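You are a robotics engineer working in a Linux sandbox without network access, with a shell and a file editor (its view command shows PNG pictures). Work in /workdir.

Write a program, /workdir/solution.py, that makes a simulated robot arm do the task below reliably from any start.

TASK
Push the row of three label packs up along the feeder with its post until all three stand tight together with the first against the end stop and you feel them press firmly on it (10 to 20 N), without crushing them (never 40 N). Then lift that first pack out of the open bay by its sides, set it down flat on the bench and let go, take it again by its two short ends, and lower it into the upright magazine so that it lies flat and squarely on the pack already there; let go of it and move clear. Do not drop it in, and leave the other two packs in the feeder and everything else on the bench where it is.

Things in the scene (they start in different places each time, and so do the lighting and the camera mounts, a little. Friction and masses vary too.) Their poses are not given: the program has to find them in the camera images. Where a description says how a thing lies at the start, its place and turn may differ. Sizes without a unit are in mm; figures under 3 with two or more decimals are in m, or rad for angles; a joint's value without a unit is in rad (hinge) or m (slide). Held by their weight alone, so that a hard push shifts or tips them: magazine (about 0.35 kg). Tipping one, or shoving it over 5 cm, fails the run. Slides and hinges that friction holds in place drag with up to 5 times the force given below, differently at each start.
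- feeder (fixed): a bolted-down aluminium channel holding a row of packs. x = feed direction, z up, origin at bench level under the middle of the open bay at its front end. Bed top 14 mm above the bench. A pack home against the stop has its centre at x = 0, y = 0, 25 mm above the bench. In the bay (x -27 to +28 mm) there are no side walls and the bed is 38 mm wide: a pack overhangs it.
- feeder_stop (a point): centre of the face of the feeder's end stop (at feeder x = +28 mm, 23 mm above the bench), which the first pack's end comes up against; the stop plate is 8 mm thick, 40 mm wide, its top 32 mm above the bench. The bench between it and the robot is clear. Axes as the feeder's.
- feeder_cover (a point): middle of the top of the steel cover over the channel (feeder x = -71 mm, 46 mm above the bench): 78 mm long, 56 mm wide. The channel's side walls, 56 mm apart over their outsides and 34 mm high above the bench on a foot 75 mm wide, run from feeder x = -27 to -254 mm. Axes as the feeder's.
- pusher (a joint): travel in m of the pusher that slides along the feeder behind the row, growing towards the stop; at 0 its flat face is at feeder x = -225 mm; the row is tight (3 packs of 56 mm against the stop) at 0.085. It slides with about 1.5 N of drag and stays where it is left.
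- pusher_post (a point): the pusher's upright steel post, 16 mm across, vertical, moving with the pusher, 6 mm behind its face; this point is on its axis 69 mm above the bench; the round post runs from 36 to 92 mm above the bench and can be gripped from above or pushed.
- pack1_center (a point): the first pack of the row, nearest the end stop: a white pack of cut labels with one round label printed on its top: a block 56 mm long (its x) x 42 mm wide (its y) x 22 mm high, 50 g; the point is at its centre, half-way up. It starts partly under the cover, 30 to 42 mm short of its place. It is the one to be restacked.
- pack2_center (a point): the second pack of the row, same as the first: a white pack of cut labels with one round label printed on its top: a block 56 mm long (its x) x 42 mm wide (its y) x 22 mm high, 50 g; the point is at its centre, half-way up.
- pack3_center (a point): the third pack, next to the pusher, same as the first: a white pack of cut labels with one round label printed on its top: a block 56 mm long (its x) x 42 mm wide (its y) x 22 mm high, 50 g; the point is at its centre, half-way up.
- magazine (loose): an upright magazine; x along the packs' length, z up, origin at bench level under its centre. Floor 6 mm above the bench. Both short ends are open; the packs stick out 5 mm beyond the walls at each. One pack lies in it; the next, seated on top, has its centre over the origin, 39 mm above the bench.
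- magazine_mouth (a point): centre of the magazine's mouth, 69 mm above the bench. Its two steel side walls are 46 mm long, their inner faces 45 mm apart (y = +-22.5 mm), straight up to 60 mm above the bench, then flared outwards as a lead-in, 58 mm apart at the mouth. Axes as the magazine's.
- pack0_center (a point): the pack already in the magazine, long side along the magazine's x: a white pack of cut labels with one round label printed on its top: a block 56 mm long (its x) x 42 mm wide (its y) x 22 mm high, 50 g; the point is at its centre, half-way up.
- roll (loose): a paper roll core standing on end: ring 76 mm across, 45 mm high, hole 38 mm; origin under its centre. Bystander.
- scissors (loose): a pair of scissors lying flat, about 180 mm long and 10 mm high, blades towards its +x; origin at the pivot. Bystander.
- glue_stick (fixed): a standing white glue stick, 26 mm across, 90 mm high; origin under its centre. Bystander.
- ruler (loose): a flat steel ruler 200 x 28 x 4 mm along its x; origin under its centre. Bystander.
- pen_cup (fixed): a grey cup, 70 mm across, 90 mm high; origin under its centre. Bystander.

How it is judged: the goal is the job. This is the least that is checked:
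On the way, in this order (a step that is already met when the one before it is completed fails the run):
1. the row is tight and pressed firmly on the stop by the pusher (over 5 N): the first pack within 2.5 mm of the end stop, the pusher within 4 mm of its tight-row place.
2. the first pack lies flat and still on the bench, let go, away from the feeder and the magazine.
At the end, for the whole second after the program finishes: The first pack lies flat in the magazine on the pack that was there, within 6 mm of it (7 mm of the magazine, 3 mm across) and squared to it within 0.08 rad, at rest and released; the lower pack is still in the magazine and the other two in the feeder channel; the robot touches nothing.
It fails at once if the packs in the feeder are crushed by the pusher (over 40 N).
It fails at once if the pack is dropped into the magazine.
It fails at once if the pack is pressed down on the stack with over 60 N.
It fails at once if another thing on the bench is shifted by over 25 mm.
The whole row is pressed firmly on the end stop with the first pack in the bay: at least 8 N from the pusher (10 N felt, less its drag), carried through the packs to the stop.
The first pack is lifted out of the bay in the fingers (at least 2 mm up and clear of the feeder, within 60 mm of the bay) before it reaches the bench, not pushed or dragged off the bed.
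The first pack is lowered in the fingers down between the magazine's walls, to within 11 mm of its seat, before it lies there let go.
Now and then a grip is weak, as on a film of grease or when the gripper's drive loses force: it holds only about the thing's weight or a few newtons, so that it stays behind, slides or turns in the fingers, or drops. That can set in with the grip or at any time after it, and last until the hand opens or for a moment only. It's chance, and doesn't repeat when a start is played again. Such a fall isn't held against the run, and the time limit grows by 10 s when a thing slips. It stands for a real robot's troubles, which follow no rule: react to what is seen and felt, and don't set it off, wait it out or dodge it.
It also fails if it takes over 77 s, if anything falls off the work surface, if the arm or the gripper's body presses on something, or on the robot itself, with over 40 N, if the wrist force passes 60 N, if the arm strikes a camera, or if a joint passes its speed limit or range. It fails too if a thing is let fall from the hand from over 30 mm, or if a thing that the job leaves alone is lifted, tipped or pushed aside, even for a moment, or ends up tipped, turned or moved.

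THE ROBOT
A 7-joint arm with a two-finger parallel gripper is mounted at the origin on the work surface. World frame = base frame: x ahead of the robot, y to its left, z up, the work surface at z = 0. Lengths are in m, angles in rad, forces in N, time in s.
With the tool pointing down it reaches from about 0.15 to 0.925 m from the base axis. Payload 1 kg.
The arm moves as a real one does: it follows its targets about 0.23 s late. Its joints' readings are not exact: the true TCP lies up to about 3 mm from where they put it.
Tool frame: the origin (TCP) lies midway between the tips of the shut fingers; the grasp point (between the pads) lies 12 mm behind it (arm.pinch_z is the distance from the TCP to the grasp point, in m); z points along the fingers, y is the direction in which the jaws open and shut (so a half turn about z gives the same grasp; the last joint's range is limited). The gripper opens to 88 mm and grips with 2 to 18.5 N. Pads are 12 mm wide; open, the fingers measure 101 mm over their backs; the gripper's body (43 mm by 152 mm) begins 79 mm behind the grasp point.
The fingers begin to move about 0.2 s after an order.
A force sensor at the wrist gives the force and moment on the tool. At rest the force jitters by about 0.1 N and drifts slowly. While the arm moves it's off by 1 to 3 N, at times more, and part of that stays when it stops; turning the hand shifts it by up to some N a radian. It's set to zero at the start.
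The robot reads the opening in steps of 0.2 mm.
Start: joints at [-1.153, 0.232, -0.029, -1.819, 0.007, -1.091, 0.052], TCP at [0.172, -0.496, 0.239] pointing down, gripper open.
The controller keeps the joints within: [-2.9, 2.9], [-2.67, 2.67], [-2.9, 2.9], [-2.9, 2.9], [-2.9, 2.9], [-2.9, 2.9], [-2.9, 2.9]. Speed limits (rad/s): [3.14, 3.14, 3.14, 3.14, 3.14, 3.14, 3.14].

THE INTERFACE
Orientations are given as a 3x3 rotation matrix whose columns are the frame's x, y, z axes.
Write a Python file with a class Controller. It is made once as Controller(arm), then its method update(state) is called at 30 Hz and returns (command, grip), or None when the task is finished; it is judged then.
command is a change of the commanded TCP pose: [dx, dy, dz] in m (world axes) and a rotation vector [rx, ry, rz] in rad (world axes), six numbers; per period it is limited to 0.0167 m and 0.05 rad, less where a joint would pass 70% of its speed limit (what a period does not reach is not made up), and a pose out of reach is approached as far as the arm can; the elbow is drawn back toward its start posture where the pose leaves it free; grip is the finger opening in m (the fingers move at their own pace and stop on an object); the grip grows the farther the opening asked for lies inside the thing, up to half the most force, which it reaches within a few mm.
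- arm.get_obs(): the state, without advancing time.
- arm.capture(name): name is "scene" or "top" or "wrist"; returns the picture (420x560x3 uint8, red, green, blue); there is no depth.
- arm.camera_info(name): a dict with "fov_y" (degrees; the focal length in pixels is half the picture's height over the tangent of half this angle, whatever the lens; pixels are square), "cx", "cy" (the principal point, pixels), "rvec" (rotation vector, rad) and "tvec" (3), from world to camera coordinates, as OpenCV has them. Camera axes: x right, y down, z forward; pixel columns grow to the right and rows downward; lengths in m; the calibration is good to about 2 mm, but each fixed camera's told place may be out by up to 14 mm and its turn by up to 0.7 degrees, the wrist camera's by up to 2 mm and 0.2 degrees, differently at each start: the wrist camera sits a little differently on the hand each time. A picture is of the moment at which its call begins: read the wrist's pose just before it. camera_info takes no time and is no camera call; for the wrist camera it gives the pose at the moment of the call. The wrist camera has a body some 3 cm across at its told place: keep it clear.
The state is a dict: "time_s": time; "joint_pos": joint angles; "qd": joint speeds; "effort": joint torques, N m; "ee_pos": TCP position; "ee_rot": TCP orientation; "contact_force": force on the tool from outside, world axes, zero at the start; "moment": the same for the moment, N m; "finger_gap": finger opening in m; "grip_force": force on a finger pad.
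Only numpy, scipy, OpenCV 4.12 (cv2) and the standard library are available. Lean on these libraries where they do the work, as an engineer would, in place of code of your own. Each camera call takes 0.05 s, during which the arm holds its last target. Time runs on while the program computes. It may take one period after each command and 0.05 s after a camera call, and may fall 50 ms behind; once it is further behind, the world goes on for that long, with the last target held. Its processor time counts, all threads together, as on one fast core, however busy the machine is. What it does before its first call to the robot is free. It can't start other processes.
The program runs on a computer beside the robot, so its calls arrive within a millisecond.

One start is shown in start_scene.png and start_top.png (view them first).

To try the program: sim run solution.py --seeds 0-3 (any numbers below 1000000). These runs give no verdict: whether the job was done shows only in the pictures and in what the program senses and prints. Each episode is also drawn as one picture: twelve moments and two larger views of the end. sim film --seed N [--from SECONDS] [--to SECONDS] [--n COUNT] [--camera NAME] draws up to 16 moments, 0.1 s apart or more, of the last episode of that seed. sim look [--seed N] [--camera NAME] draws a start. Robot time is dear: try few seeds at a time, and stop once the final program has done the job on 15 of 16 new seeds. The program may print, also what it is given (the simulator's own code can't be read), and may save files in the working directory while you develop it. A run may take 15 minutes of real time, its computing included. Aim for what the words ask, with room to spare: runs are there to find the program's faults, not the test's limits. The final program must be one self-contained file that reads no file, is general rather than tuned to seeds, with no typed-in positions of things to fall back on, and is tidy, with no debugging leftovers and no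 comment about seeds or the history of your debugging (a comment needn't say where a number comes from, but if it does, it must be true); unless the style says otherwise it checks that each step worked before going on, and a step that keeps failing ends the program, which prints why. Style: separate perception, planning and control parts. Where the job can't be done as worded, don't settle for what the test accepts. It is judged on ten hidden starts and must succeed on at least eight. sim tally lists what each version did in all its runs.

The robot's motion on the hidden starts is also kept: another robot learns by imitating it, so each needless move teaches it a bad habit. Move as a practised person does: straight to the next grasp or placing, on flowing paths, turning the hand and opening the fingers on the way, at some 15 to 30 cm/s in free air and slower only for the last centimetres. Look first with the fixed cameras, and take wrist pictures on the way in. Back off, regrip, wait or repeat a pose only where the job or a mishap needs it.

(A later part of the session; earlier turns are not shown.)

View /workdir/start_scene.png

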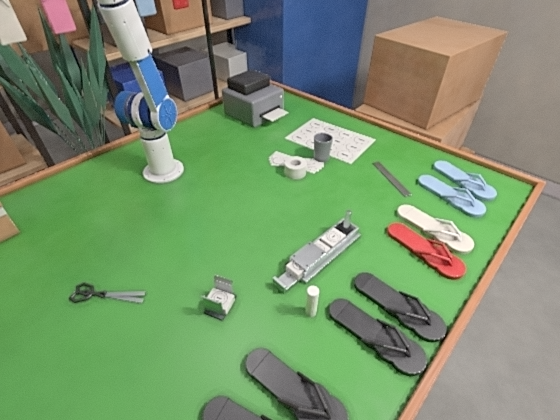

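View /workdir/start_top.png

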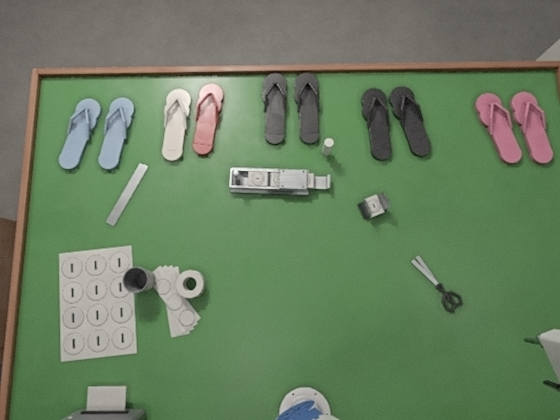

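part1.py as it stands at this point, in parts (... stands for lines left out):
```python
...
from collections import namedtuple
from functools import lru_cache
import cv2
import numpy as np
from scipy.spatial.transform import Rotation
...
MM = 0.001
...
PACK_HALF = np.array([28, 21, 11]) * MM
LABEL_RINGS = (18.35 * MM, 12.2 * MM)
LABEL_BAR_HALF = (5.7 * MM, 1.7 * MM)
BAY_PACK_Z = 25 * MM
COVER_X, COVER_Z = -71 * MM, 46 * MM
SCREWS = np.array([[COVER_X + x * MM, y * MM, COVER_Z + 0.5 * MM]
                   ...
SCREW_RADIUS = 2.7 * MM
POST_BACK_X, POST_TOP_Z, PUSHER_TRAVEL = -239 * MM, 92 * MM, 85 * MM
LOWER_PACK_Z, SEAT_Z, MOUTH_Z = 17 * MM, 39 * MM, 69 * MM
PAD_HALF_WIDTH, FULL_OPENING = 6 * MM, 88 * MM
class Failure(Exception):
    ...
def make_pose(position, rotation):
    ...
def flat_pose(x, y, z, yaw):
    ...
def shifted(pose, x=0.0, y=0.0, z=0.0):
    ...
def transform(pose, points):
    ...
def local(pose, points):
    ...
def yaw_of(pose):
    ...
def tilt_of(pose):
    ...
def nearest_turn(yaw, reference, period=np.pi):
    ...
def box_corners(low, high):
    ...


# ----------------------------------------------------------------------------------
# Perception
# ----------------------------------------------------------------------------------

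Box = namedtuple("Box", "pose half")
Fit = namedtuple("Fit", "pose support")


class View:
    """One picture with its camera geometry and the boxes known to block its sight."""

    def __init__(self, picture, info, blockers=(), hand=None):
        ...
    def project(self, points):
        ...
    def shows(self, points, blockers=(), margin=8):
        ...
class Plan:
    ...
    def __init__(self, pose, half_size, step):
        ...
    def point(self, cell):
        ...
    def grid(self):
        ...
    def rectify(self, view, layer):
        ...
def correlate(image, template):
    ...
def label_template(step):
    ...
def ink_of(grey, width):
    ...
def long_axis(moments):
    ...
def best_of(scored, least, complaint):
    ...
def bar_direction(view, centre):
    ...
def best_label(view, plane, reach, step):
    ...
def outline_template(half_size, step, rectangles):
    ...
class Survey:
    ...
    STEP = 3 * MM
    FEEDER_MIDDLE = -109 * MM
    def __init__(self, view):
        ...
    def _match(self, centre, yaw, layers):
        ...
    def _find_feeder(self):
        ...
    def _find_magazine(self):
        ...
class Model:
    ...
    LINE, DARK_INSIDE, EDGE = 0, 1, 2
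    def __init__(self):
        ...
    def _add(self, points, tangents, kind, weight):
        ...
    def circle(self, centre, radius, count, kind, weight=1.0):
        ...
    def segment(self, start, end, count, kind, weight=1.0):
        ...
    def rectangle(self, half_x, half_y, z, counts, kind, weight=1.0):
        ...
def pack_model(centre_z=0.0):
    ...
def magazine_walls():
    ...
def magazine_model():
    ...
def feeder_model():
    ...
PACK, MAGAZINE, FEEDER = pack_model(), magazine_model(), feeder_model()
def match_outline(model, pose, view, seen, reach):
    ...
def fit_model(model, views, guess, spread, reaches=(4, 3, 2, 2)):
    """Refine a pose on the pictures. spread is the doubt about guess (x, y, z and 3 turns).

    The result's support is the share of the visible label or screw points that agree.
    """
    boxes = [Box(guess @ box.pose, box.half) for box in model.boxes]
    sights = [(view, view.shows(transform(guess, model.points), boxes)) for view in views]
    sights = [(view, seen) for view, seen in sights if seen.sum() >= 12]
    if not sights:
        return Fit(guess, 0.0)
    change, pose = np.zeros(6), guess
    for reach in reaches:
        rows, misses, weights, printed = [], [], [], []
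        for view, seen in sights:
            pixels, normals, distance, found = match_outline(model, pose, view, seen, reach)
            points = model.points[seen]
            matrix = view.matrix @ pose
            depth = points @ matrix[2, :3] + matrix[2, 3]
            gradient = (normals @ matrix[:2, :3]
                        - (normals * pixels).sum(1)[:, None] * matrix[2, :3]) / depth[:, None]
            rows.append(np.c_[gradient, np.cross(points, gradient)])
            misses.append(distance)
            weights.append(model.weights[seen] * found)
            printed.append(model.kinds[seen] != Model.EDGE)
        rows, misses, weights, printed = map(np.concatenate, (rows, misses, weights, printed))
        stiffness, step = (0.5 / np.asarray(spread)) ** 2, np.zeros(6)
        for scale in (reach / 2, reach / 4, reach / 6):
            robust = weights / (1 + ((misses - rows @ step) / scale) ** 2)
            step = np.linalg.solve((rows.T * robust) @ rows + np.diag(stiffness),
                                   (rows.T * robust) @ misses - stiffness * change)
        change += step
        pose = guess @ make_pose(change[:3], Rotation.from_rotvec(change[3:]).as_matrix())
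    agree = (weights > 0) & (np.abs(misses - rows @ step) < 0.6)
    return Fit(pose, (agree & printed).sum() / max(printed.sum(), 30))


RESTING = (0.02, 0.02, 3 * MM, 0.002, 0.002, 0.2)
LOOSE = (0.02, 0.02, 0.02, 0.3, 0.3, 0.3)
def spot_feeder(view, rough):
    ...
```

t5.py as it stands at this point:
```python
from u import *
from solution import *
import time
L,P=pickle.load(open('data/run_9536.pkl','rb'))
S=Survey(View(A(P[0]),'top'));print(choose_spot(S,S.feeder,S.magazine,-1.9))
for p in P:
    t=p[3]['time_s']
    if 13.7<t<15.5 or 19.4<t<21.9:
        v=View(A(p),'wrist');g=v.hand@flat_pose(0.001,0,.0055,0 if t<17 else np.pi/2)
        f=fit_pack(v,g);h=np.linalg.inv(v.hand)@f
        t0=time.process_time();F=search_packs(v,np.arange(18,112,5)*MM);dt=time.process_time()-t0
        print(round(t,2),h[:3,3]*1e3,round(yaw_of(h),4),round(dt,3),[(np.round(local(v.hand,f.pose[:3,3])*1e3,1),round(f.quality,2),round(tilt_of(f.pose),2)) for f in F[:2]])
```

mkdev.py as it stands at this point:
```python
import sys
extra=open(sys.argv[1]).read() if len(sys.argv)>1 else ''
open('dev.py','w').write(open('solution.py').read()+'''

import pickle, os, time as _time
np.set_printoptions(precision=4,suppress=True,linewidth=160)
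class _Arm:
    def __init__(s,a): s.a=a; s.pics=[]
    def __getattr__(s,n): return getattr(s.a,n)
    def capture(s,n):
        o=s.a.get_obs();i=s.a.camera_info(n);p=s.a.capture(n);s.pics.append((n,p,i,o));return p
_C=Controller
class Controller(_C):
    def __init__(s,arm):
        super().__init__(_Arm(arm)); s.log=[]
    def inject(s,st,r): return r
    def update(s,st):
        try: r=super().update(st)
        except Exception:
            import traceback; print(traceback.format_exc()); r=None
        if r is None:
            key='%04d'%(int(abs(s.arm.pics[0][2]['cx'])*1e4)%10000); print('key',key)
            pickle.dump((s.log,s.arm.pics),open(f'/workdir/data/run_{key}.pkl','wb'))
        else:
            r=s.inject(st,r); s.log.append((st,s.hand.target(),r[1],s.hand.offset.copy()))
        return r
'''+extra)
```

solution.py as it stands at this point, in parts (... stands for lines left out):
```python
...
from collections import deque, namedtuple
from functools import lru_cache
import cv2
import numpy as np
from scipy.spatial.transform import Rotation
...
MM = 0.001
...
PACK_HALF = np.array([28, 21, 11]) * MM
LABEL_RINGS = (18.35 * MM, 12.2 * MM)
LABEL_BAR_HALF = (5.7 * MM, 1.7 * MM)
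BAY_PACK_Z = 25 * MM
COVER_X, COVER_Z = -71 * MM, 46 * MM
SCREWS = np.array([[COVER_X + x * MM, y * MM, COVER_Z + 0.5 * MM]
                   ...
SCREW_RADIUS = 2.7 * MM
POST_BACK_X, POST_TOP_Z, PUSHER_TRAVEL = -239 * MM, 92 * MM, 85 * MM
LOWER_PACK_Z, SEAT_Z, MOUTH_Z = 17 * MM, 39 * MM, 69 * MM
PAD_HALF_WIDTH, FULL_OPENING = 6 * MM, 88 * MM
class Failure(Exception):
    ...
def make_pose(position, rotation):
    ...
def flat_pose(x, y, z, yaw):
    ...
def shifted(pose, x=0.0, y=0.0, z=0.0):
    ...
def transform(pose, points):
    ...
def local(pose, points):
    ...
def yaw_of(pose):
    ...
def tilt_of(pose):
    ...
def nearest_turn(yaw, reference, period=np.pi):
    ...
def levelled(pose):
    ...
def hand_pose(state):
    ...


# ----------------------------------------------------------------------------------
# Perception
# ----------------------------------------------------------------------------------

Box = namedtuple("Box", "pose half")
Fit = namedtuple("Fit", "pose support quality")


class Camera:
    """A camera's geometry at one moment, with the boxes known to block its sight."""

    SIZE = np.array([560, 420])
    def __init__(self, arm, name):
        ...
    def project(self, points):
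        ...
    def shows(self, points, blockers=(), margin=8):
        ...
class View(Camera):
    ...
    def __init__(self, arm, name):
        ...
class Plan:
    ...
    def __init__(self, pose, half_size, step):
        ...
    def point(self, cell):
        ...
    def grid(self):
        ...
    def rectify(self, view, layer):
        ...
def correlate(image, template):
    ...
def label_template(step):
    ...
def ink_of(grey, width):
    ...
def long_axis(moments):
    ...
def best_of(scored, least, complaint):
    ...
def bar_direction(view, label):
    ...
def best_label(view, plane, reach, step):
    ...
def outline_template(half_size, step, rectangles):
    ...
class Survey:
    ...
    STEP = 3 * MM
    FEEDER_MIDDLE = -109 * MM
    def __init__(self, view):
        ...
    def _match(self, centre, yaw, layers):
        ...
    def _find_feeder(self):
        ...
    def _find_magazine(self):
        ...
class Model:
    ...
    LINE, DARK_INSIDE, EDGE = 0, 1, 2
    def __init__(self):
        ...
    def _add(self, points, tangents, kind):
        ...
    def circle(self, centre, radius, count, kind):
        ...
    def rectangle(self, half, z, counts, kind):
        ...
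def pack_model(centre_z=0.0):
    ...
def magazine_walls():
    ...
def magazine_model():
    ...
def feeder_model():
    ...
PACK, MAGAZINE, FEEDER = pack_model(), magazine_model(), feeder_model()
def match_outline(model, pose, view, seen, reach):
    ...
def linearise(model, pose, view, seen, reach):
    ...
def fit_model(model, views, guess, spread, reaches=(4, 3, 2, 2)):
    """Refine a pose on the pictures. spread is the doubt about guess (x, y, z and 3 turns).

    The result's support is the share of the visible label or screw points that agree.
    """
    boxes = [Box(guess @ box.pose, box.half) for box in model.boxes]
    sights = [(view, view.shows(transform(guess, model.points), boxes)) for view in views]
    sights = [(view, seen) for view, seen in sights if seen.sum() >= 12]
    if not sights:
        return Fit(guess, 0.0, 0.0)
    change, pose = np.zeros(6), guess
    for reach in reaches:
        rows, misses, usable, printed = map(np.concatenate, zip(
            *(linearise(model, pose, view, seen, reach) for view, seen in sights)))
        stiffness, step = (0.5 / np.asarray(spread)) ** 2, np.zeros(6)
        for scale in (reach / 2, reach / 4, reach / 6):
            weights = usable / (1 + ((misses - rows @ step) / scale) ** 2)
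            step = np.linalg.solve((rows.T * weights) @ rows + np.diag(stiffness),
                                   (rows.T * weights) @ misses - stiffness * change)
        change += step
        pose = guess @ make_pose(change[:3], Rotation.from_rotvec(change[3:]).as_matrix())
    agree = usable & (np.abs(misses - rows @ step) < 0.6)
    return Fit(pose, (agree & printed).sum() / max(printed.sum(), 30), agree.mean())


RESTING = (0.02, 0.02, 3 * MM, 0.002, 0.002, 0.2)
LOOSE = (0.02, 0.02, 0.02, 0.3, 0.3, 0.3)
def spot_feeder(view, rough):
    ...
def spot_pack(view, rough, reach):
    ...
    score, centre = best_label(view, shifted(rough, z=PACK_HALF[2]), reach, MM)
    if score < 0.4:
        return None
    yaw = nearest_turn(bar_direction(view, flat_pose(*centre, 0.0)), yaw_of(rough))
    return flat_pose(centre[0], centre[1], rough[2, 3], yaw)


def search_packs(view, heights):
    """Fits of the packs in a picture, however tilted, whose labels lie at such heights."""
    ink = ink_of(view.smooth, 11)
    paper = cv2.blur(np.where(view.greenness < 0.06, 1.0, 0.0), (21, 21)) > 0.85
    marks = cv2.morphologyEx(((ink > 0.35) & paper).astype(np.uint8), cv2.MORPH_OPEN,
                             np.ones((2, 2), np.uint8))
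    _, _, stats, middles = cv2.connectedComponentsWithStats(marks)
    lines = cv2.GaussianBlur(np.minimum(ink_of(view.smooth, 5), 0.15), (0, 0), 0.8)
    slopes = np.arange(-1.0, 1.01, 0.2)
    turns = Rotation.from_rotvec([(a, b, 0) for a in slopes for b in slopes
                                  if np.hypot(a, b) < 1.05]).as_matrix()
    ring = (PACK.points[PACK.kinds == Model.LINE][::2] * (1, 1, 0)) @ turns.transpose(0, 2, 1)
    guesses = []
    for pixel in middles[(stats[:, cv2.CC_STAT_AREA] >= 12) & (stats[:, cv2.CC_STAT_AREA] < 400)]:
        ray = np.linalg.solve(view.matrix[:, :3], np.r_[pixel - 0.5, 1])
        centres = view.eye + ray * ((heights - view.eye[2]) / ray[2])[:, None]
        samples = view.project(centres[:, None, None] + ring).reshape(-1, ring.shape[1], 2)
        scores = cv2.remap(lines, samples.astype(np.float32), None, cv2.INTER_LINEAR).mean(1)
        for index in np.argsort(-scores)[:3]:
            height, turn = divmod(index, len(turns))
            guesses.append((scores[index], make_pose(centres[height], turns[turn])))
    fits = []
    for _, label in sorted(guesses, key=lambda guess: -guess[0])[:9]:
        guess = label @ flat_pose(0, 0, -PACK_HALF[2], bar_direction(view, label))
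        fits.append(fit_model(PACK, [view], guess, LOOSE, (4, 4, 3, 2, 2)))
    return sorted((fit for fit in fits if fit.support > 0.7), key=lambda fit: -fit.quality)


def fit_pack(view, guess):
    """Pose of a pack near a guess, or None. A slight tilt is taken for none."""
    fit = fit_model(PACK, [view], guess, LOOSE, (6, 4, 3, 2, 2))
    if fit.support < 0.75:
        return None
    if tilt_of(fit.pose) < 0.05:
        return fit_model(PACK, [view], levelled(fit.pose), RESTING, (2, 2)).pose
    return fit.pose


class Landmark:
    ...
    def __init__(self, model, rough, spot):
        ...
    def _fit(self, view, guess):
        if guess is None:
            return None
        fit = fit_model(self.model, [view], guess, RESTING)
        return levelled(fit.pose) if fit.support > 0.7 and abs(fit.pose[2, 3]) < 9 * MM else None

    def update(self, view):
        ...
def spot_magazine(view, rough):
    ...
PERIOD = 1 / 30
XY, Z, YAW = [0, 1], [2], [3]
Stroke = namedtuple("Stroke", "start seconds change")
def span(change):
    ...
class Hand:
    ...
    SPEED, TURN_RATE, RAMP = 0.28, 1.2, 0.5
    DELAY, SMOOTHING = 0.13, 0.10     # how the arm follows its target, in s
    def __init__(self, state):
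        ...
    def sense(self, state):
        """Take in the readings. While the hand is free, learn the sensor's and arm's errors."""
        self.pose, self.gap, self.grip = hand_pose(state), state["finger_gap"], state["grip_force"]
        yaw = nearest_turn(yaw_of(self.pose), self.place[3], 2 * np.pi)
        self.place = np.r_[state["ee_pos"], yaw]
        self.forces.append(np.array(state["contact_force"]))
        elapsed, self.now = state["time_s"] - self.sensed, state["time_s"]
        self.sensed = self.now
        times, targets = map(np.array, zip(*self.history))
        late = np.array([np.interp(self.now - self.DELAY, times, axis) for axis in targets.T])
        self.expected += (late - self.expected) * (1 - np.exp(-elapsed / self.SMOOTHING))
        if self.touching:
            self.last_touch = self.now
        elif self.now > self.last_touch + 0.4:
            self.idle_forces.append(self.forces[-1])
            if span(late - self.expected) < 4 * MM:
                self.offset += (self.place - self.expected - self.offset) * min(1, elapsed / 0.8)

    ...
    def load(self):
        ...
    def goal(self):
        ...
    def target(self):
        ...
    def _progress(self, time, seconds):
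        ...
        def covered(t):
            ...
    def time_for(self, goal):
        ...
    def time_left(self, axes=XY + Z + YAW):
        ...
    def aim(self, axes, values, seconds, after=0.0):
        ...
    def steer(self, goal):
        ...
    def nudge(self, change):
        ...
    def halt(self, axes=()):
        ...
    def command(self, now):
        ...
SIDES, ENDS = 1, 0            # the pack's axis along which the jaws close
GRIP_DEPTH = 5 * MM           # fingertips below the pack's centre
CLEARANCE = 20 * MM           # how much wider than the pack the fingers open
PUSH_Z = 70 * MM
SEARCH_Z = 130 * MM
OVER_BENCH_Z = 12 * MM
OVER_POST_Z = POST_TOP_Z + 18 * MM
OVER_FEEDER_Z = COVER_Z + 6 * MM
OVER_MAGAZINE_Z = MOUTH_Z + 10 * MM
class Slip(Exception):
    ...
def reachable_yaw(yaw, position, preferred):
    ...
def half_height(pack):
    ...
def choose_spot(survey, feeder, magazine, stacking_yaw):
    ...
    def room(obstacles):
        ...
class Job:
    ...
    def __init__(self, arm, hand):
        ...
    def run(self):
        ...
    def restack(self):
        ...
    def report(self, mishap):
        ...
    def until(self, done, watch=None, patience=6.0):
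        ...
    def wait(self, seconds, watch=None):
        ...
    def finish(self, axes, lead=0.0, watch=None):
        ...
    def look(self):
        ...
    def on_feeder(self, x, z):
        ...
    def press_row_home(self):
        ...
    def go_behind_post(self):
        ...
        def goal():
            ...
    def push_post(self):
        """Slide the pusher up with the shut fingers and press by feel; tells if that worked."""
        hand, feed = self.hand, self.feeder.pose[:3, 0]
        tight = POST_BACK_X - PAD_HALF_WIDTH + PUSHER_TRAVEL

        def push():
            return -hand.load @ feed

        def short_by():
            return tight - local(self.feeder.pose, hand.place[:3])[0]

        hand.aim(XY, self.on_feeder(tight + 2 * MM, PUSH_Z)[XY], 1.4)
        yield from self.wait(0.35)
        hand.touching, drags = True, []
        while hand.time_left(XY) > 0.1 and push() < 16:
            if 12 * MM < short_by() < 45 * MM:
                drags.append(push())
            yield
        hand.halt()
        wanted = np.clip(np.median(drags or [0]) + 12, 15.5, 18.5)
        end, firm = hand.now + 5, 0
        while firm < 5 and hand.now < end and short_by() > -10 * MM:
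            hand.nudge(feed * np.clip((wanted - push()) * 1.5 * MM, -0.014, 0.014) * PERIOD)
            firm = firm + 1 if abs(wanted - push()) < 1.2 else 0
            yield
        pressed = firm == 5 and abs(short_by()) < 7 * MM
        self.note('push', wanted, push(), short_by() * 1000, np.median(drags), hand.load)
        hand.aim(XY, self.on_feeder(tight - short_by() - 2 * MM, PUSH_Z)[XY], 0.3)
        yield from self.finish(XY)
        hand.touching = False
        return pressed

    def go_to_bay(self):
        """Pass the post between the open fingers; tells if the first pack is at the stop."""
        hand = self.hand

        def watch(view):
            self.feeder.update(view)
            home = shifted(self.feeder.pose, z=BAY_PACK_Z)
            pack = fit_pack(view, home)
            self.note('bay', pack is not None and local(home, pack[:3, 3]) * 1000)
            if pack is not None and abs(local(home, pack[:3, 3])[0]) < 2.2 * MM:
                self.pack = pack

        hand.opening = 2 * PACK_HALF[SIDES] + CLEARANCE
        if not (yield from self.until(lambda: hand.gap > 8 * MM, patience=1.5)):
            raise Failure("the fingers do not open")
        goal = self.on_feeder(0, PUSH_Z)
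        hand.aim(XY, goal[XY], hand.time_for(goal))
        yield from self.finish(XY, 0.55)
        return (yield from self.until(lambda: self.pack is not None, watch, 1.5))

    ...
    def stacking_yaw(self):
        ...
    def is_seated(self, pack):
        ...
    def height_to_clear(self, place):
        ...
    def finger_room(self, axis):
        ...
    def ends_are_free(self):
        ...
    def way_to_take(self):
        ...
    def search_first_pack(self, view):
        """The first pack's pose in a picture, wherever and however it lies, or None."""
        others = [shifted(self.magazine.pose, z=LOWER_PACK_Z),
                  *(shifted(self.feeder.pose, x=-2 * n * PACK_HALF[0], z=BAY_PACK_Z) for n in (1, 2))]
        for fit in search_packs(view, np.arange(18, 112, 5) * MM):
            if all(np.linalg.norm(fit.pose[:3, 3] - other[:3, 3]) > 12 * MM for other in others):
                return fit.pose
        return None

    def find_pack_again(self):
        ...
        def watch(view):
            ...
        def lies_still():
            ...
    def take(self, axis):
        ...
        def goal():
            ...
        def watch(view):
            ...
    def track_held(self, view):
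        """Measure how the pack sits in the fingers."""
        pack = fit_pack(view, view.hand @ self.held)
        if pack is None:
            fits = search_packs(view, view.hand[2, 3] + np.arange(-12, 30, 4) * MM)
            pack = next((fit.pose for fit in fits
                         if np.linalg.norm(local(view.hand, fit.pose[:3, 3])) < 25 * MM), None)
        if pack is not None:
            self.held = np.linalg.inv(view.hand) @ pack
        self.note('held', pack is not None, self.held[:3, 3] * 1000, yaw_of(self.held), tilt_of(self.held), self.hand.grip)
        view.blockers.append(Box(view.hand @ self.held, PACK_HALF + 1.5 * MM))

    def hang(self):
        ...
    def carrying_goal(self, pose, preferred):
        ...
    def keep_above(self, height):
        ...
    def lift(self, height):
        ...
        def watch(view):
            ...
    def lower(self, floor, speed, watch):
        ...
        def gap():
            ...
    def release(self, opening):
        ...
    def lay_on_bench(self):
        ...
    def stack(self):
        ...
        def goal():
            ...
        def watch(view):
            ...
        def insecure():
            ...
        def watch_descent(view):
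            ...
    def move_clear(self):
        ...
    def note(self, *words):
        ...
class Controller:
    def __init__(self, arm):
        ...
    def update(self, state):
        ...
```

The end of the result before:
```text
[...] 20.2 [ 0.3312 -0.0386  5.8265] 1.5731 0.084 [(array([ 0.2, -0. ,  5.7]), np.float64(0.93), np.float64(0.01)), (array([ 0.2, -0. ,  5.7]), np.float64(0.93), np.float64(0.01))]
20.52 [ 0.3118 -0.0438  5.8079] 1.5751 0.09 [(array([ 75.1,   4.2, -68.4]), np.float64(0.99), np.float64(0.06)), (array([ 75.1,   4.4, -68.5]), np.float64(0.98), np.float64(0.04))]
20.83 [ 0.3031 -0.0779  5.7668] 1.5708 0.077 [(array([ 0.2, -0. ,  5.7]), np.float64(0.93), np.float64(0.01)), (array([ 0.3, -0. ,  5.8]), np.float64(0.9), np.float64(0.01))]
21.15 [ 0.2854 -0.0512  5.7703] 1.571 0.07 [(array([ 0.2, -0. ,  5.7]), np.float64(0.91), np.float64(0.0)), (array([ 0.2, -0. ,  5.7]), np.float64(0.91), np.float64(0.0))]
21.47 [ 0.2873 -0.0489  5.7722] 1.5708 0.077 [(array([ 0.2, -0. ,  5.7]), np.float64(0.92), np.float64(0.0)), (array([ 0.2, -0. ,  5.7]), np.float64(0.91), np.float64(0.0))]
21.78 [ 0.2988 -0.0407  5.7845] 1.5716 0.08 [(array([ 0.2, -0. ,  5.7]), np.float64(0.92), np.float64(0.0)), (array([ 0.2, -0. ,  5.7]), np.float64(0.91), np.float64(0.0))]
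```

```bash
cd /workdir; cat > ed.py <<'E'
s=open('solution.py').read()
def rep(a,b):
    global s
    assert s.count(a)==1,(s.count(a),a)
    s=s.replace(a,b)
def between(a,b,new):
    global s
    i=s.index(a);j=s.index(b,i);s=s[:i]+new+s[j:]
def save(): open('solution.py','w').write(s)
E
python3 - <<'E'
from ed import *
between('def search_packs(','def fit_pack','''def outline_share(view, pack):
    """The share of a pack's top edges that the picture shows where the pose puts them."""
    seen = view.shows(transform(pack, PACK.points)) & (PACK.kinds == Model.EDGE)
    if not seen.any():
        return 0.0
    _, _, misses, found = match_outline(PACK, pack, view, seen, 4)
    return np.mean(found & (np.abs(misses) < 1.3))


def guess_labels(view, heights):
    """Poses of labels, tilted or not, whose rings fit round the picture's dark marks."""
    paper = cv2.blur((view.greenness < 0.06).astype(np.float32), (21, 21)) > 0.85
    marks = cv2.morphologyEx(((ink_of(view.smooth, 11) > 0.14) & paper).astype(np.uint8),
                             cv2.MORPH_OPEN, np.ones((2, 2), np.uint8))
    _, _, stats, middles = cv2.connectedComponentsWithStats(marks)
    areas, lengths = stats[:, cv2.CC_STAT_AREA], stats[:, 2:4].max(1)
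    lines = cv2.GaussianBlur(np.minimum(ink_of(view.smooth, 5), 0.15), (0, 0), 0.8)
    slopes = np.arange(-1.0, 1.01, 0.2)
    turns = Rotation.from_rotvec([(a, b, 0) for a in slopes for b in slopes
                                  if np.hypot(a, b) < 1.05]).as_matrix()
    rings = (PACK.points[PACK.kinds == Model.LINE][::2] * (1, 1, 0)) @ turns.transpose(0, 2, 1)
    guesses = []
    for pixel in middles[(areas > np.maximum(12, 2.2 * lengths)) & (lengths < 36)]:
        ray = np.linalg.solve(view.matrix[:, :3], np.r_[pixel - 0.5, 1])
        centres = view.eye + ray * ((heights - view.eye[2]) / ray[2])[:, None]
        samples = view.project(centres[:, None, None] + rings).reshape(-1, rings.shape[1], 2)
        scores = cv2.remap(lines, samples.astype(np.float32), None, cv2.INTER_LINEAR).mean(1)
        height, turn = divmod(np.argmax(scores), len(turns))
        guesses.append((scores.max(), make_pose(centres[height], turns[turn])))
    return [label for _, label in sorted(guesses, key=lambda guess: -guess[0])[:6]]


def search_packs(view, heights):
    """Poses of the packs in a picture whose labels lie at such heights, the surest first."""
    found = []
    for label in guess_labels(view, heights):
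        # A ring looks the same when its tilt is mirrored in the line of sight.
        sight = (view.eye - label[:3, 3]) / np.linalg.norm(view.eye - label[:3, 3])
        mirror = Rotation.from_rotvec(np.pi * sight).as_matrix()
        scored = []
        for plane in (label, make_pose(label[:3, 3], mirror @ label[:3, :3])):
            guess = plane @ flat_pose(0, 0, -PACK_HALF[2], bar_direction(view, plane))
            fit = fit_model(PACK, [view], guess, LOOSE, (4, 4, 3, 2, 2))
            if fit.support > 0.6 and fit.pose[2, 2] > 0.3:
                scored.append((fit.support + outline_share(view, fit.pose), fit.pose))
        found += sorted(scored, key=lambda pair: -pair[0])[:1]
    return [pose for score, pose in sorted(found, key=lambda pair: -pair[0]) if score > 1.25]


''')
rep('"pose support quality"','"pose support"');rep("Fit(guess, 0.0, 0.0)","Fit(guess, 0.0)");rep(", agree.mean())",")")
rep('''        for fit in search_packs(view, np.arange(18, 112, 5) * MM):
            if all(np.linalg.norm(fit.pose[:3, 3] - other[:3, 3]) > 12 * MM for other in others):
                return fit.pose
''','''        top = (0, 0, PACK_HALF[2])
        for pack in search_packs(view, np.arange(18, 112, 5) * MM):
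            if all(np.linalg.norm(transform(pack, top) - transform(other, top)) > 12 * MM
                   for other in others):
                return pack
''')
rep('''            fits = search_packs(view, view.hand[2, 3] + np.arange(-12, 30, 4) * MM)
            pack = next((fit.pose for fit in fits
                         if np.linalg.norm(local(view.hand, fit.pose[:3, 3])) < 25 * MM), None)
''','''            packs = search_packs(view, view.hand[2, 3] + np.arange(-4, 30, 4) * MM)
            pack = next((pack for pack in packs
                         if np.linalg.norm(local(view.hand, pack[:3, 3])) < 20 * MM), None)
''')
save()
E
sed -i 's/\[(np.round(local(v.hand,f.pose.*$/[(np.round(f[:3,3]*1e3),round(outline_share(v,f),2),round(tilt_of(f),2)) for f in F])/; s/if 13.7<t<15.5 or 19.4<t<21.9:/if t>1:/; s/f=fit_pack(v,g);h=.*/h=g/' t5.py; python3 t5.py | sed 's/np.float64//g; s/array//g' | cut -c1-220
```

```bash
cd /workdir; python3 mkdev.py; sim run dev.py --seeds 1-3
```

```text
[ 0.534 -0.192]
1.25 [ 271.5699 -314.4591  212.3603] -1.3841 0.068 [(([ 478., -354.,   16.]), (0.84), (0.01))]
1.57 [ 313.3514 -236.6743  198.7812] -1.4454 0.112 [(([ 478., -354.,   17.]), (0.92), (0.01))]
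1.88 [ 355.2487 -159.0681  186.1916] -1.507 0.068 [(([475., -56.,  66.]), (0.71), (0.88))]
2.2 [395.4293 -81.2836 171.8243] -1.5683 0.058 [(([491., -13.,  13.]), (0.7), (1.03))]
2.52 [437.4064  -3.7496 158.5501] -1.6295 0.089 []
2.83 [479.5275  74.3126 145.2282] -1.6905 0.172 [(([537., 160.,  25.]), (0.92), (0.01)), (([555., 193.,   9.]), (0.71), (0.88))]
3.15 [518.3394 154.9095 131.8601] -1.7475 0.155 [(([537., 160.,  25.]), (0.88), (0.0))]
11.0 [534.779  144.1222  75.7724] -1.8161 0.125 []
11.32 [535.0764 146.2392  74.9587] -1.8158 0.15 []
11.63 [525.9737 117.5217  73.6909] -1.8072 0.158 [(([496.,  -6.,  25.]), (0.93), (0.03))]
11.95 [509.8958  49.2009  74.0016] -1.8095 0.123 [(([496.,  -6.,  25.]), (1.0), (0.01))]
12.27 [497.9131   2.0712  73.9572] -1.8097 0.128 [(([496.,  -6.,  25.]), (0.84), (0.01)), (([545.,  26.,  12.]), (0.71), (1.01))]
13.82 [494.8543  -5.2212  34.5408] -1.8163 0.087 [(([495.,  -5.,  35.]), (0.97), (0.01))]
14.13 [495.6575  -6.4183  59.2356] -1.8066 0.086 [(([496.,  -6.,  59.]), (0.84), (0.01))]
14.45 [498.9275 -30.1336  63.116 ] -1.6349 0.1 [(([499., -30.,  63.]), (0.98), (0.01))]
14.77 [506.7564 -77.9421  64.7323] -1.3013 0.094 [(([507., -78.,  65.]), (0.85), (0.0))]
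15.08 [ 514.4675 -128.7491   64.6794] -0.9253 0.065 [(([ 514., -129.,   65.]), (1.0), (0.01))]
15.4 [ 521.5881 -176.998    57.6118] -0.5601 0.073 [(([ 522., -177.,   58.]), (1.0), (0.0)), (([ 481., -183.,   10.]), (0.73), (1.05))]
16.52 [ 525.8066 -199.1315   10.332 ] -0.3758 0.083 [(([ 526., -199.,   11.]), (0.97), (0.01))]
16.83 [ 524.5855 -198.7826   11.7464] -0.3758 0.087 [(([ 526., -199.,   11.]), (1.0), (0.0))]
17.15 [ 525.8258 -199.4785   32.0817] 1.1588 0.098 [(([ 526., -199.,   11.]), (0.97), (0.0))]
17.47 [ 526.0251 -199.7061   36.6972] 0.9215 0.037 [(([ 526., -199.,   11.]), (1.0), (0.01))]
17.78 [ 526.0407 -199.7557   36.8926] 0.5674 0.109 [(([ 526., -199.,   11.]), (0.99), (0.0))]
18.1 [ 526.0032 -199.7796   36.9065] 0.1975 0.137 [(([ 526., -199.,   11.]), (0.96), (0.0))]
18.42 [ 526.0935 -199.789    36.8538] -0.1596 0.058 [(([ 526., -199.,   11.]), (0.97), (0.01))]
19.57 [ 525.5869 -199.6501   10.637 ] -0.377 0.089 [(([ 526., -199.,   11.]), (0.9), (0.0))]
19.88 [ 524.0001 -200.3586   29.0583] -0.3765 0.053 [(([ 524., -200.,   29.]), (0.93), (0.0))]
20.2 [ 518.1714 -227.8984   74.6777] -0.3743 0.068 [(([ 518., -227.,   75.]), (0.95), (0.0))]
20.52 [ 500.2567 -284.0301   90.9282] -0.3691 0.113 [(([ 478., -355.,   17.]), (0.97), (0.06)), (([ 501., -283.,   91.]), (0.93), (0.0))]
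20.83 [ 483.3974 -337.1754   92.3372] -0.3609 0.125 [(([ 484., -337.,   93.]), (0.98), (0.01)), (([ 478., -355.,   17.]), (0.88), (0.02))]
21.15 [ 478.2893 -353.9694   90.7474] -0.3603 0.093 [(([ 479., -353.,   91.]), (0.98), (0.0))]
21.47 [ 478.8995 -355.9354   88.8504] -0.3591 0.101 [(([ 479., -355.,   89.]), (0.97), (0.0))]
21.78 [ 477.9558 -356.0271   70.7501] -0.3602 0.092 [(([ 478., -355.,   71.]), (0.93), (0.0))]
22.73 [ 478.1514 -356.3809   37.6777] -0.3605 0.113 [(([ 478., -356.,   39.]), (0.99), (0.01))]
23.05 [ 477.2085 -355.6588   38.644 ] -0.3605 0.106 [(([ 478., -356.,   39.]), (0.93), (0.01))]
23.37 [ 477.3092 -355.5852   68.9741] -0.3605 0.09 [(([ 479., -356.,   39.]), (0.74), (0.0))]
23.68 [ 478.2825 -356.1667  111.0502] -0.3603 0.05 [(([ 479., -356.,   39.]), (0.75), (0.0))]
```

```text
seed 1: ran (22.07 s)
  peaks (forces smoothed over 0.04 s; joint_speed as a share of its limit): {'wrist_N': 18.66, 'joint_speed': 0.45}
  printed:
    8.37 push 18.5 17.4943 -1.6033 8.025 [-0.9319 17.7351 -5.095 ]
    9.50 bay [-0.4949  0.1209  2.7542]
    10.97 grip 0.0419 9.2533 [-1.1353 -0.6488  0.1506 -0.075 ]
    10.97 held True [-0.3541  1.9098  4.7162] -0.0051 0.003 9.2533
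    11.25 held True [-0.3421  1.9128  4.6846] -0.0028 0.0024 9.2493
    11.53 held True [-0.3404  1.9435  4.676 ] -0.002 0.0039 9.2488
    11.82 held True [-0.4251  1.864   4.557 ] -0.0015 0.0046 9.2496
    12.10 held True [-0.351   1.8895  4.6766] -0.0034 0.0032 9.2474
    12.38 held True [-0.2826  1.9132  4.8261] 0.0078 0.0031 9.2466
    12.67 held True [-0.3686  1.9596  4.7367] -0.006 0.003 9.2463
    12.95 held True [-0.5276  1.9622  4.5325] -0.008 0.0043 9.2459
    13.67 lower 1.8249 [-0.7274  0.4055  3.2039]
    16.67 grip 0.0559 9.2413 [ -0.6473  -0.0769  -1.1421 -23.3308]
    16.67 held True [0.2606 1.9296 6.1376] 1.5812 0.0014 9.2413
    16.95 held True [0.2411 1.9377 6.0766] 1.581 0.0018 9.2382
    16.95 mag [ 453.6114 -182.1593   -0.2731] 0.1982
    17.23 held True [0.3474 1.9759 6.2179] 1.58 0.0042 9.2376
    17.23 mag [ 453.7761 -182.4183   -0.1981] 0.1987
    17.52 held True [0.3232 1.932  6.1586] 1.5802 0.0011 9.2374
    17.52 mag [ 453.9303 -182.42      0.0888] 0.1992
    17.80 held True [0.3189 1.9407 6.1407] 1.5801 0.0007 9.2374
    17.80 mag [ 453.8297 -182.4502   -0.1133] 0.2011
    18.08 held True [0.238  1.9237 6.0685] 1.5778 0.0024 9.2376
    18.37 held True [0.2131 1.9151 6.0353] 1.5804 0.0036 9.2378
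    18.65 held True [0.2572 1.9335 6.0861] 1.579 0.0017 9.2374
    19.43 lower -0.0874 [-0.4623  0.5179  5.3602]
    19.43 held True [0.2723 1.9385 6.2085] 1.5798 0.0011 9.2449
    19.43 seat [-0.3291 -0.293  -0.0044 -5.0671]
    20.72 end [ 0.6227 -0.9033 38.9153] 0.0058
    key 9536
seed 2: ran (21.75 s)
  peaks (forces smoothed over 0.04 s; joint_speed as a share of its limit): {'wrist_N': 22.14, 'joint_speed': 0.43}
  printed:
    7.02 push 15.5727 15.3004 -3.8791 3.5727 [  6.6477  14.2363 -11.9751]
    8.15 bay [ 3.7675 -0.0755  4.5832]
    8.43 bay False
    8.72 bay [0.3499 0.2048 1.199 ]
    10.02 grip 0.0419 9.2519 [-0.2199 -0.833  -1.1685 -1.5866]
    10.02 held True [-0.7382  0.3813  6.6085] 0.0014 0.0015 9.2519
    10.30 held True [-0.7004  0.4185  6.6513] 0.0002 0.0018 9.2448
    10.58 held True [-0.7435  0.4239  6.5901] 0.0041 0.0033 9.2476
    10.87 held True [-0.7626  0.401   6.5633] 0.0016 0.0022 9.248
    11.15 held True [-0.8331  0.4143  6.4638] -0.0077 0.0027 9.2457
    11.43 held True [-0.929   0.3821  6.3054] -0.0023 0.0022 9.245
    11.72 held True [-1.0362  0.3615  6.1806] -0.0022 0.0033 9.2445
    12.00 held True [-1.0834  0.3681  6.1107] 0.0033 0.0033 9.2447
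    12.28 held True [-1.0377  0.3992  6.1848] 0.0025 0.0036 9.2457
    13.17 lower -1.4605 [-0.4503  0.4814  2.5831]
    16.20 grip 0.0559 9.2201 [ -0.5297  -0.1416  -1.4484 -23.0264]
    16.20 held True [-0.1181  0.4265  6.6543] 1.5879 0.0013 9.2201
    16.48 held True [-0.1422  0.4038  6.5585] 1.5885 0.0015 9.2193
    16.48 mag [ 666.0663 -213.6211   -2.4851] -0.1426
    16.77 held True [-0.1053  0.4474  6.6281] 1.5854 0.0045 9.2192
    16.77 mag [ 665.8082 -213.5712   -1.8961] -0.1225
    17.05 held True [-0.111   0.4077  6.6059] 1.5871 0.0016 9.2191
    17.05 mag [ 666.0828 -213.7427   -2.2258] -0.1286
    17.33 held True [-0.151   0.3899  6.518 ] 1.5848 0.003 9.2191
    17.33 mag [ 666.0983 -213.9185   -1.9188] -0.1297
    17.62 held True [-0.156   0.395   6.5326] 1.5918 0.003 9.2193
    17.90 held True [-0.1291  0.3898  6.5898] 1.5936 0.0015 9.2191
    18.18 held True [-0.1428  0.3575  6.5522] 1.5939 0.0029 9.2192
    18.47 held True [-0.1353  0.3806  6.5938] 1.5956 0.0015 9.2193
    19.12 lower 0.5466 [-1.6677  0.413   3.9077]
    19.12 held True [-0.2278  0.3518  6.532 ] 1.601 0.0013 9.2247
    19.12 seat [ 0.0648 -0.2947  0.6635 -0.8324]
    20.40 end [ 1.1302 -0.6078 39.9813] -0.0071
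    key 9536
seed 3: ran (20.93 s)
  peaks (forces smoothed over 0.04 s; joint_speed as a share of its limit): {'wrist_N': 20.46, 'joint_speed': 0.45}
  printed:
    7.08 push 18.5 17.6965 -0.7141 9.0343 [ 2.948  17.8265 -9.6386]
    8.22 bay [ 0.2063 -0.0106  2.0957]
    9.68 grip 0.0419 9.2575 [-0.2179 -0.6171  0.2083 -0.5824]
    9.68 held True [-0.542   0.546   4.7265] 0.0021 0.0012 9.2575
    9.97 held True [-0.5369  0.5628  4.7387] 0.0039 0.0014 9.255
    10.25 held True [-0.5305  0.5932  4.7239] 0.0014 0.004 9.2489
    10.53 held True [-0.5864  0.5384  4.66  ] 0.0029 0.0024 9.2487
    10.82 held True [-0.5602  0.5457  4.6688] 0.0038 0.0032 9.246
    11.10 held True [-0.5703  0.5689  4.6675] 0.0089 0.0028 9.2454
    11.38 held True [-0.587   0.5645  4.6192] 0.0062 0.0037 9.2457
    11.67 held True [-0.5984  0.591   4.6118] 0.0086 0.0041 9.2474
    12.25 lower 0.5155 [-0.9543  0.0164  4.6281]
    15.25 grip 0.0559 9.2295 [ -0.6711  -0.0898  -1.7489 -22.7553]
    15.25 held True [-0.2651  0.5416  6.6962] 1.5896 0.0016 9.2295
    15.53 held True [-0.3074  0.5725  6.8857] 1.5694 0.0019 9.2488
    15.53 mag [ 603.7224 -271.9271    0.5291] -0.3933
    15.82 held True [-0.2694  0.6105  6.9541] 1.5668 0.0044 9.2493
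    15.82 mag [ 603.9469 -271.9454    0.2417] -0.3988
    16.10 held True [-0.2501  0.581   6.9686] 1.5715 0.0013 9.2491
    16.10 mag [ 604.3117 -272.0558   -0.2173] -0.3982
    16.38 held True [-0.2582  0.5694  6.9166] 1.5704 0.0027 9.2484
    16.38 mag [ 604.5532 -272.086    -0.5189] -0.3999
    16.67 held True [-0.2697  0.5609  6.8994] 1.5715 0.0028 9.2487
    16.95 held True [-0.2402  0.5705  6.9051] 1.571 0.0013 9.2483
    17.23 held True [-0.2631  0.5554  6.8877] 1.5727 0.0025 9.2489
    17.52 held True [-0.2764  0.5591  6.8731] 1.5708 0.0014 9.2487
    18.30 lower -2.8629 [-0.3881  0.4045  2.1247]
    18.30 held True [-0.3489  0.5879  9.9622] 1.5725 0.0013 9.252
    18.30 seat [-0.0312 -0.3579  0.2748 -4.5752]
    19.58 end [ 0.1693 -0.062  39.1718] -0.0025
    key 9536
seed 1 drawn, picture: /workdir/pics/film_6_1.png
seed 2 drawn, picture: /workdir/pics/film_6_2.png
seed 3 drawn, picture: /workdir/pics/film_6_3.png
3 run
```

```bash
cd /workdir; python3 - <<'E'
from ed import *
rep('''            if span(late - self.expected) < 4 * MM:''','''            if np.linalg.norm((late - self.expected) * (1, 1, 1, 0.3)) < 3 * MM:''')
rep('''            hand.nudge(feed * np.clip((wanted - push()) * 1.5 * MM, -0.014, 0.014) * PERIOD)
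''','''            forward = feed * np.clip((wanted - push()) * 1.5 * MM, -0.014, 0.014)
            give_way = (hand.load + feed * push()) * 0.5 * MM
            hand.nudge((forward + give_way) * PERIOD)
''')
rep("+ 12, 15.5, 18.5)","+ 12, 16, 18.8)")
rep('''        hand.aim(XY, self.on_feeder(tight - short_by() - 2 * MM, PUSH_Z)[XY], 0.3)
''','''        hand.aim(XY + Z, hand.place[:3] - feed * 2 * MM, 0.3)
''')
rep('''    fit = fit_model(PACK, [view], guess, LOOSE, (6, 4, 3, 2, 2))
''','''    if view.shows(transform(guess, PACK.points)).mean() < 0.75:
        return None
    fit = fit_model(PACK, [view], guess, LOOSE, (6, 4, 3, 2, 2))
''')
rep("yield from self.finish(XY, 0.55)","yield from self.finish(XY, 0.4)")
rep("if fit.support > 0.6 and","if fit.support > 0.7 and")
rep("if score > 1.25]","if score > 1.5]")
save()
E
sed -i "s/s.arm.pics\[0\]\[2\]\['cx'\])\*1e4/s.arm.pics[0][2]['rvec'][0])*1e7/" mkdev.py; mv data/run_9536.pkl data/run_0003.pkl; python3 mkdev.py; sim run dev.py --seeds 4-7 > log.txt; grep -v "held True" log.txt
```

```text
seed 4: ran (24.5 s)
  peaks (forces smoothed over 0.04 s; joint_speed as a share of its limit): {'wrist_N': 18.83, 'joint_speed': 0.43}
  printed:
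    7.75 push 18.4604 17.86 -0.4718 6.4604 [ 6.3593 16.9087 -4.7358]
    9.05 bay [ 0.1402 -0.06    1.3288]
    10.42 grip 0.0419 9.2533 [-0.1842 -0.413   0.4596 -0.7559]
    11.0 s: the pack has left the fingers
    11.65 found [566.8448  76.6944  22.432 ] 1.3608 0.0164
    12.62 grip 0.0419 9.2523 [-0.2473  0.0043  0.1926 -0.03  ]
    15.60 lower 1.3085 [-0.0702  0.047   3.5651]
    18.63 grip 0.0559 9.2522 [-0.2602 -0.0611 -0.2263 -0.1006]
    19.77 mag [ 536.9259 -286.8083   -2.6206] 0.161
    20.05 mag [ 537.2064 -287.3158   -2.7032] 0.1613
    21.87 lower -0.1548 [-0.8676  1.032   4.0308]
    21.87 seat [-0.072  -0.2939 -0.0816 -4.6978]
    23.15 end [ 0.69   -1.1084 39.0815] -0.0065
    key 8190
seed 5: ran (21.42 s, 0.05 s of it while the program computed)
  peaks (forces smoothed over 0.04 s; joint_speed as a share of its limit): {'wrist_N': 17.64, 'joint_speed': 0.45}
  printed:
    6.82 push 16.0 15.5377 0.7177 3.4581 [ 3.8815 15.2052 -7.5378]
    8.12 bay [-0.0294  0.0286  1.4116]
    9.48 grip 0.0419 9.2531 [-0.0163  0.2572  0.2691  0.1381]
    12.22 lower 1.6649 [-0.1871 -0.689   3.7004]
    15.25 grip 0.0559 9.2534 [-0.1992  0.3645 -0.2343  1.1538]
    16.67 mag [ 618.9148 -256.0709   -1.6485] 0.0388
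    16.95 mag [ 619.2073 -256.1017   -2.1828] 0.0384
    18.73 lower 0.0414 [-1.2652  0.4416  3.6748]
    18.73 seat [ 0.2209 -0.077   0.0911  1.8002]
    20.02 end [ 1.1201 -0.702  39.1284] 0.003
    key 7105
seed 6: ran (22.57 s, 0.05 s of it while the program computed)
  peaks (forces smoothed over 0.04 s; joint_speed as a share of its limit): {'wrist_N': 18.24, 'joint_speed': 0.34}
  printed:
    6.58 push 17.3251 16.3621 -1.0437 5.3251 [ 0.5374 16.3612  0.064 ]
    7.88 bay [0.0013 0.0689 1.4499]
    9.22 grip 0.0419 9.2539 [0.1798 0.4074 0.4816 1.042 ]
    9.8 s: the pack has left the fingers
    10.42 found [ 559.7764 -108.9823   25.8165] 1.5129 0.0053
    11.35 grip 0.0419 9.2548 [0.0058 0.2663 0.1934 0.1221]
    14.13 lower 1.5058 [-0.9557 -0.0897  5.222 ]
    17.13 grip 0.0559 9.2541 [0.0422 0.2193 0.0811 0.7331]
    17.70 mag [ 442.6866 -129.0151    1.8219] 0.1009
    17.98 mag [ 442.6181 -129.1169    1.3534] 0.0986
    18.27 mag [ 442.5986 -129.1433    1.1591] 0.0991
    19.93 lower -0.3261 [-0.0703  0.3518  2.5411]
    19.93 seat [-0.0942 -0.0632 -0.2574  5.6889]
    21.22 end [ 0.214  -0.0124 38.782 ] -0.0034
    key 8489
seed 7: ran (22.02 s, 0.05 s of it while the program computed)
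  peaks (forces smoothed over 0.04 s; joint_speed as a share of its limit): {'wrist_N': 16.51, 'joint_speed': 0.44}
  printed:
    7.60 push 16.0 15.3271 -1.0195 3.0028 [ 4.0583 14.9123 -5.5936]
    8.90 bay [0.1887 0.1656 1.4025]
    10.23 grip 0.0419 9.2556 [-0.3725  0.164   0.1911  0.5827]
    12.80 lower 1.4702 [-0.8817 -0.2389  4.5095]
    15.83 grip 0.0559 9.2542 [-0.5029  0.4918 -0.2973  1.3685]
    17.25 mag [ 596.9653 -331.974    -0.4136] -0.2226
    17.53 mag [ 597.117  -332.1493   -0.9592] -0.2293
    19.38 lower -0.0473 [-0.8241  0.5295  2.9303]
    19.38 seat [-0.1532 -0.0579  0.1551 -0.501 ]
    20.67 end [ 0.6144 -0.3158 39.4362] 0.0013
    key 2918
seed 4 drawn, picture: /workdir/pics/film_10_4.png
seed 5 drawn, picture: /workdir/pics/film_10_5.png
seed 6 drawn, picture: /workdir/pics/film_10_6.png
seed 7 drawn, picture: /workdir/pics/film_10_7.png
4 run
```

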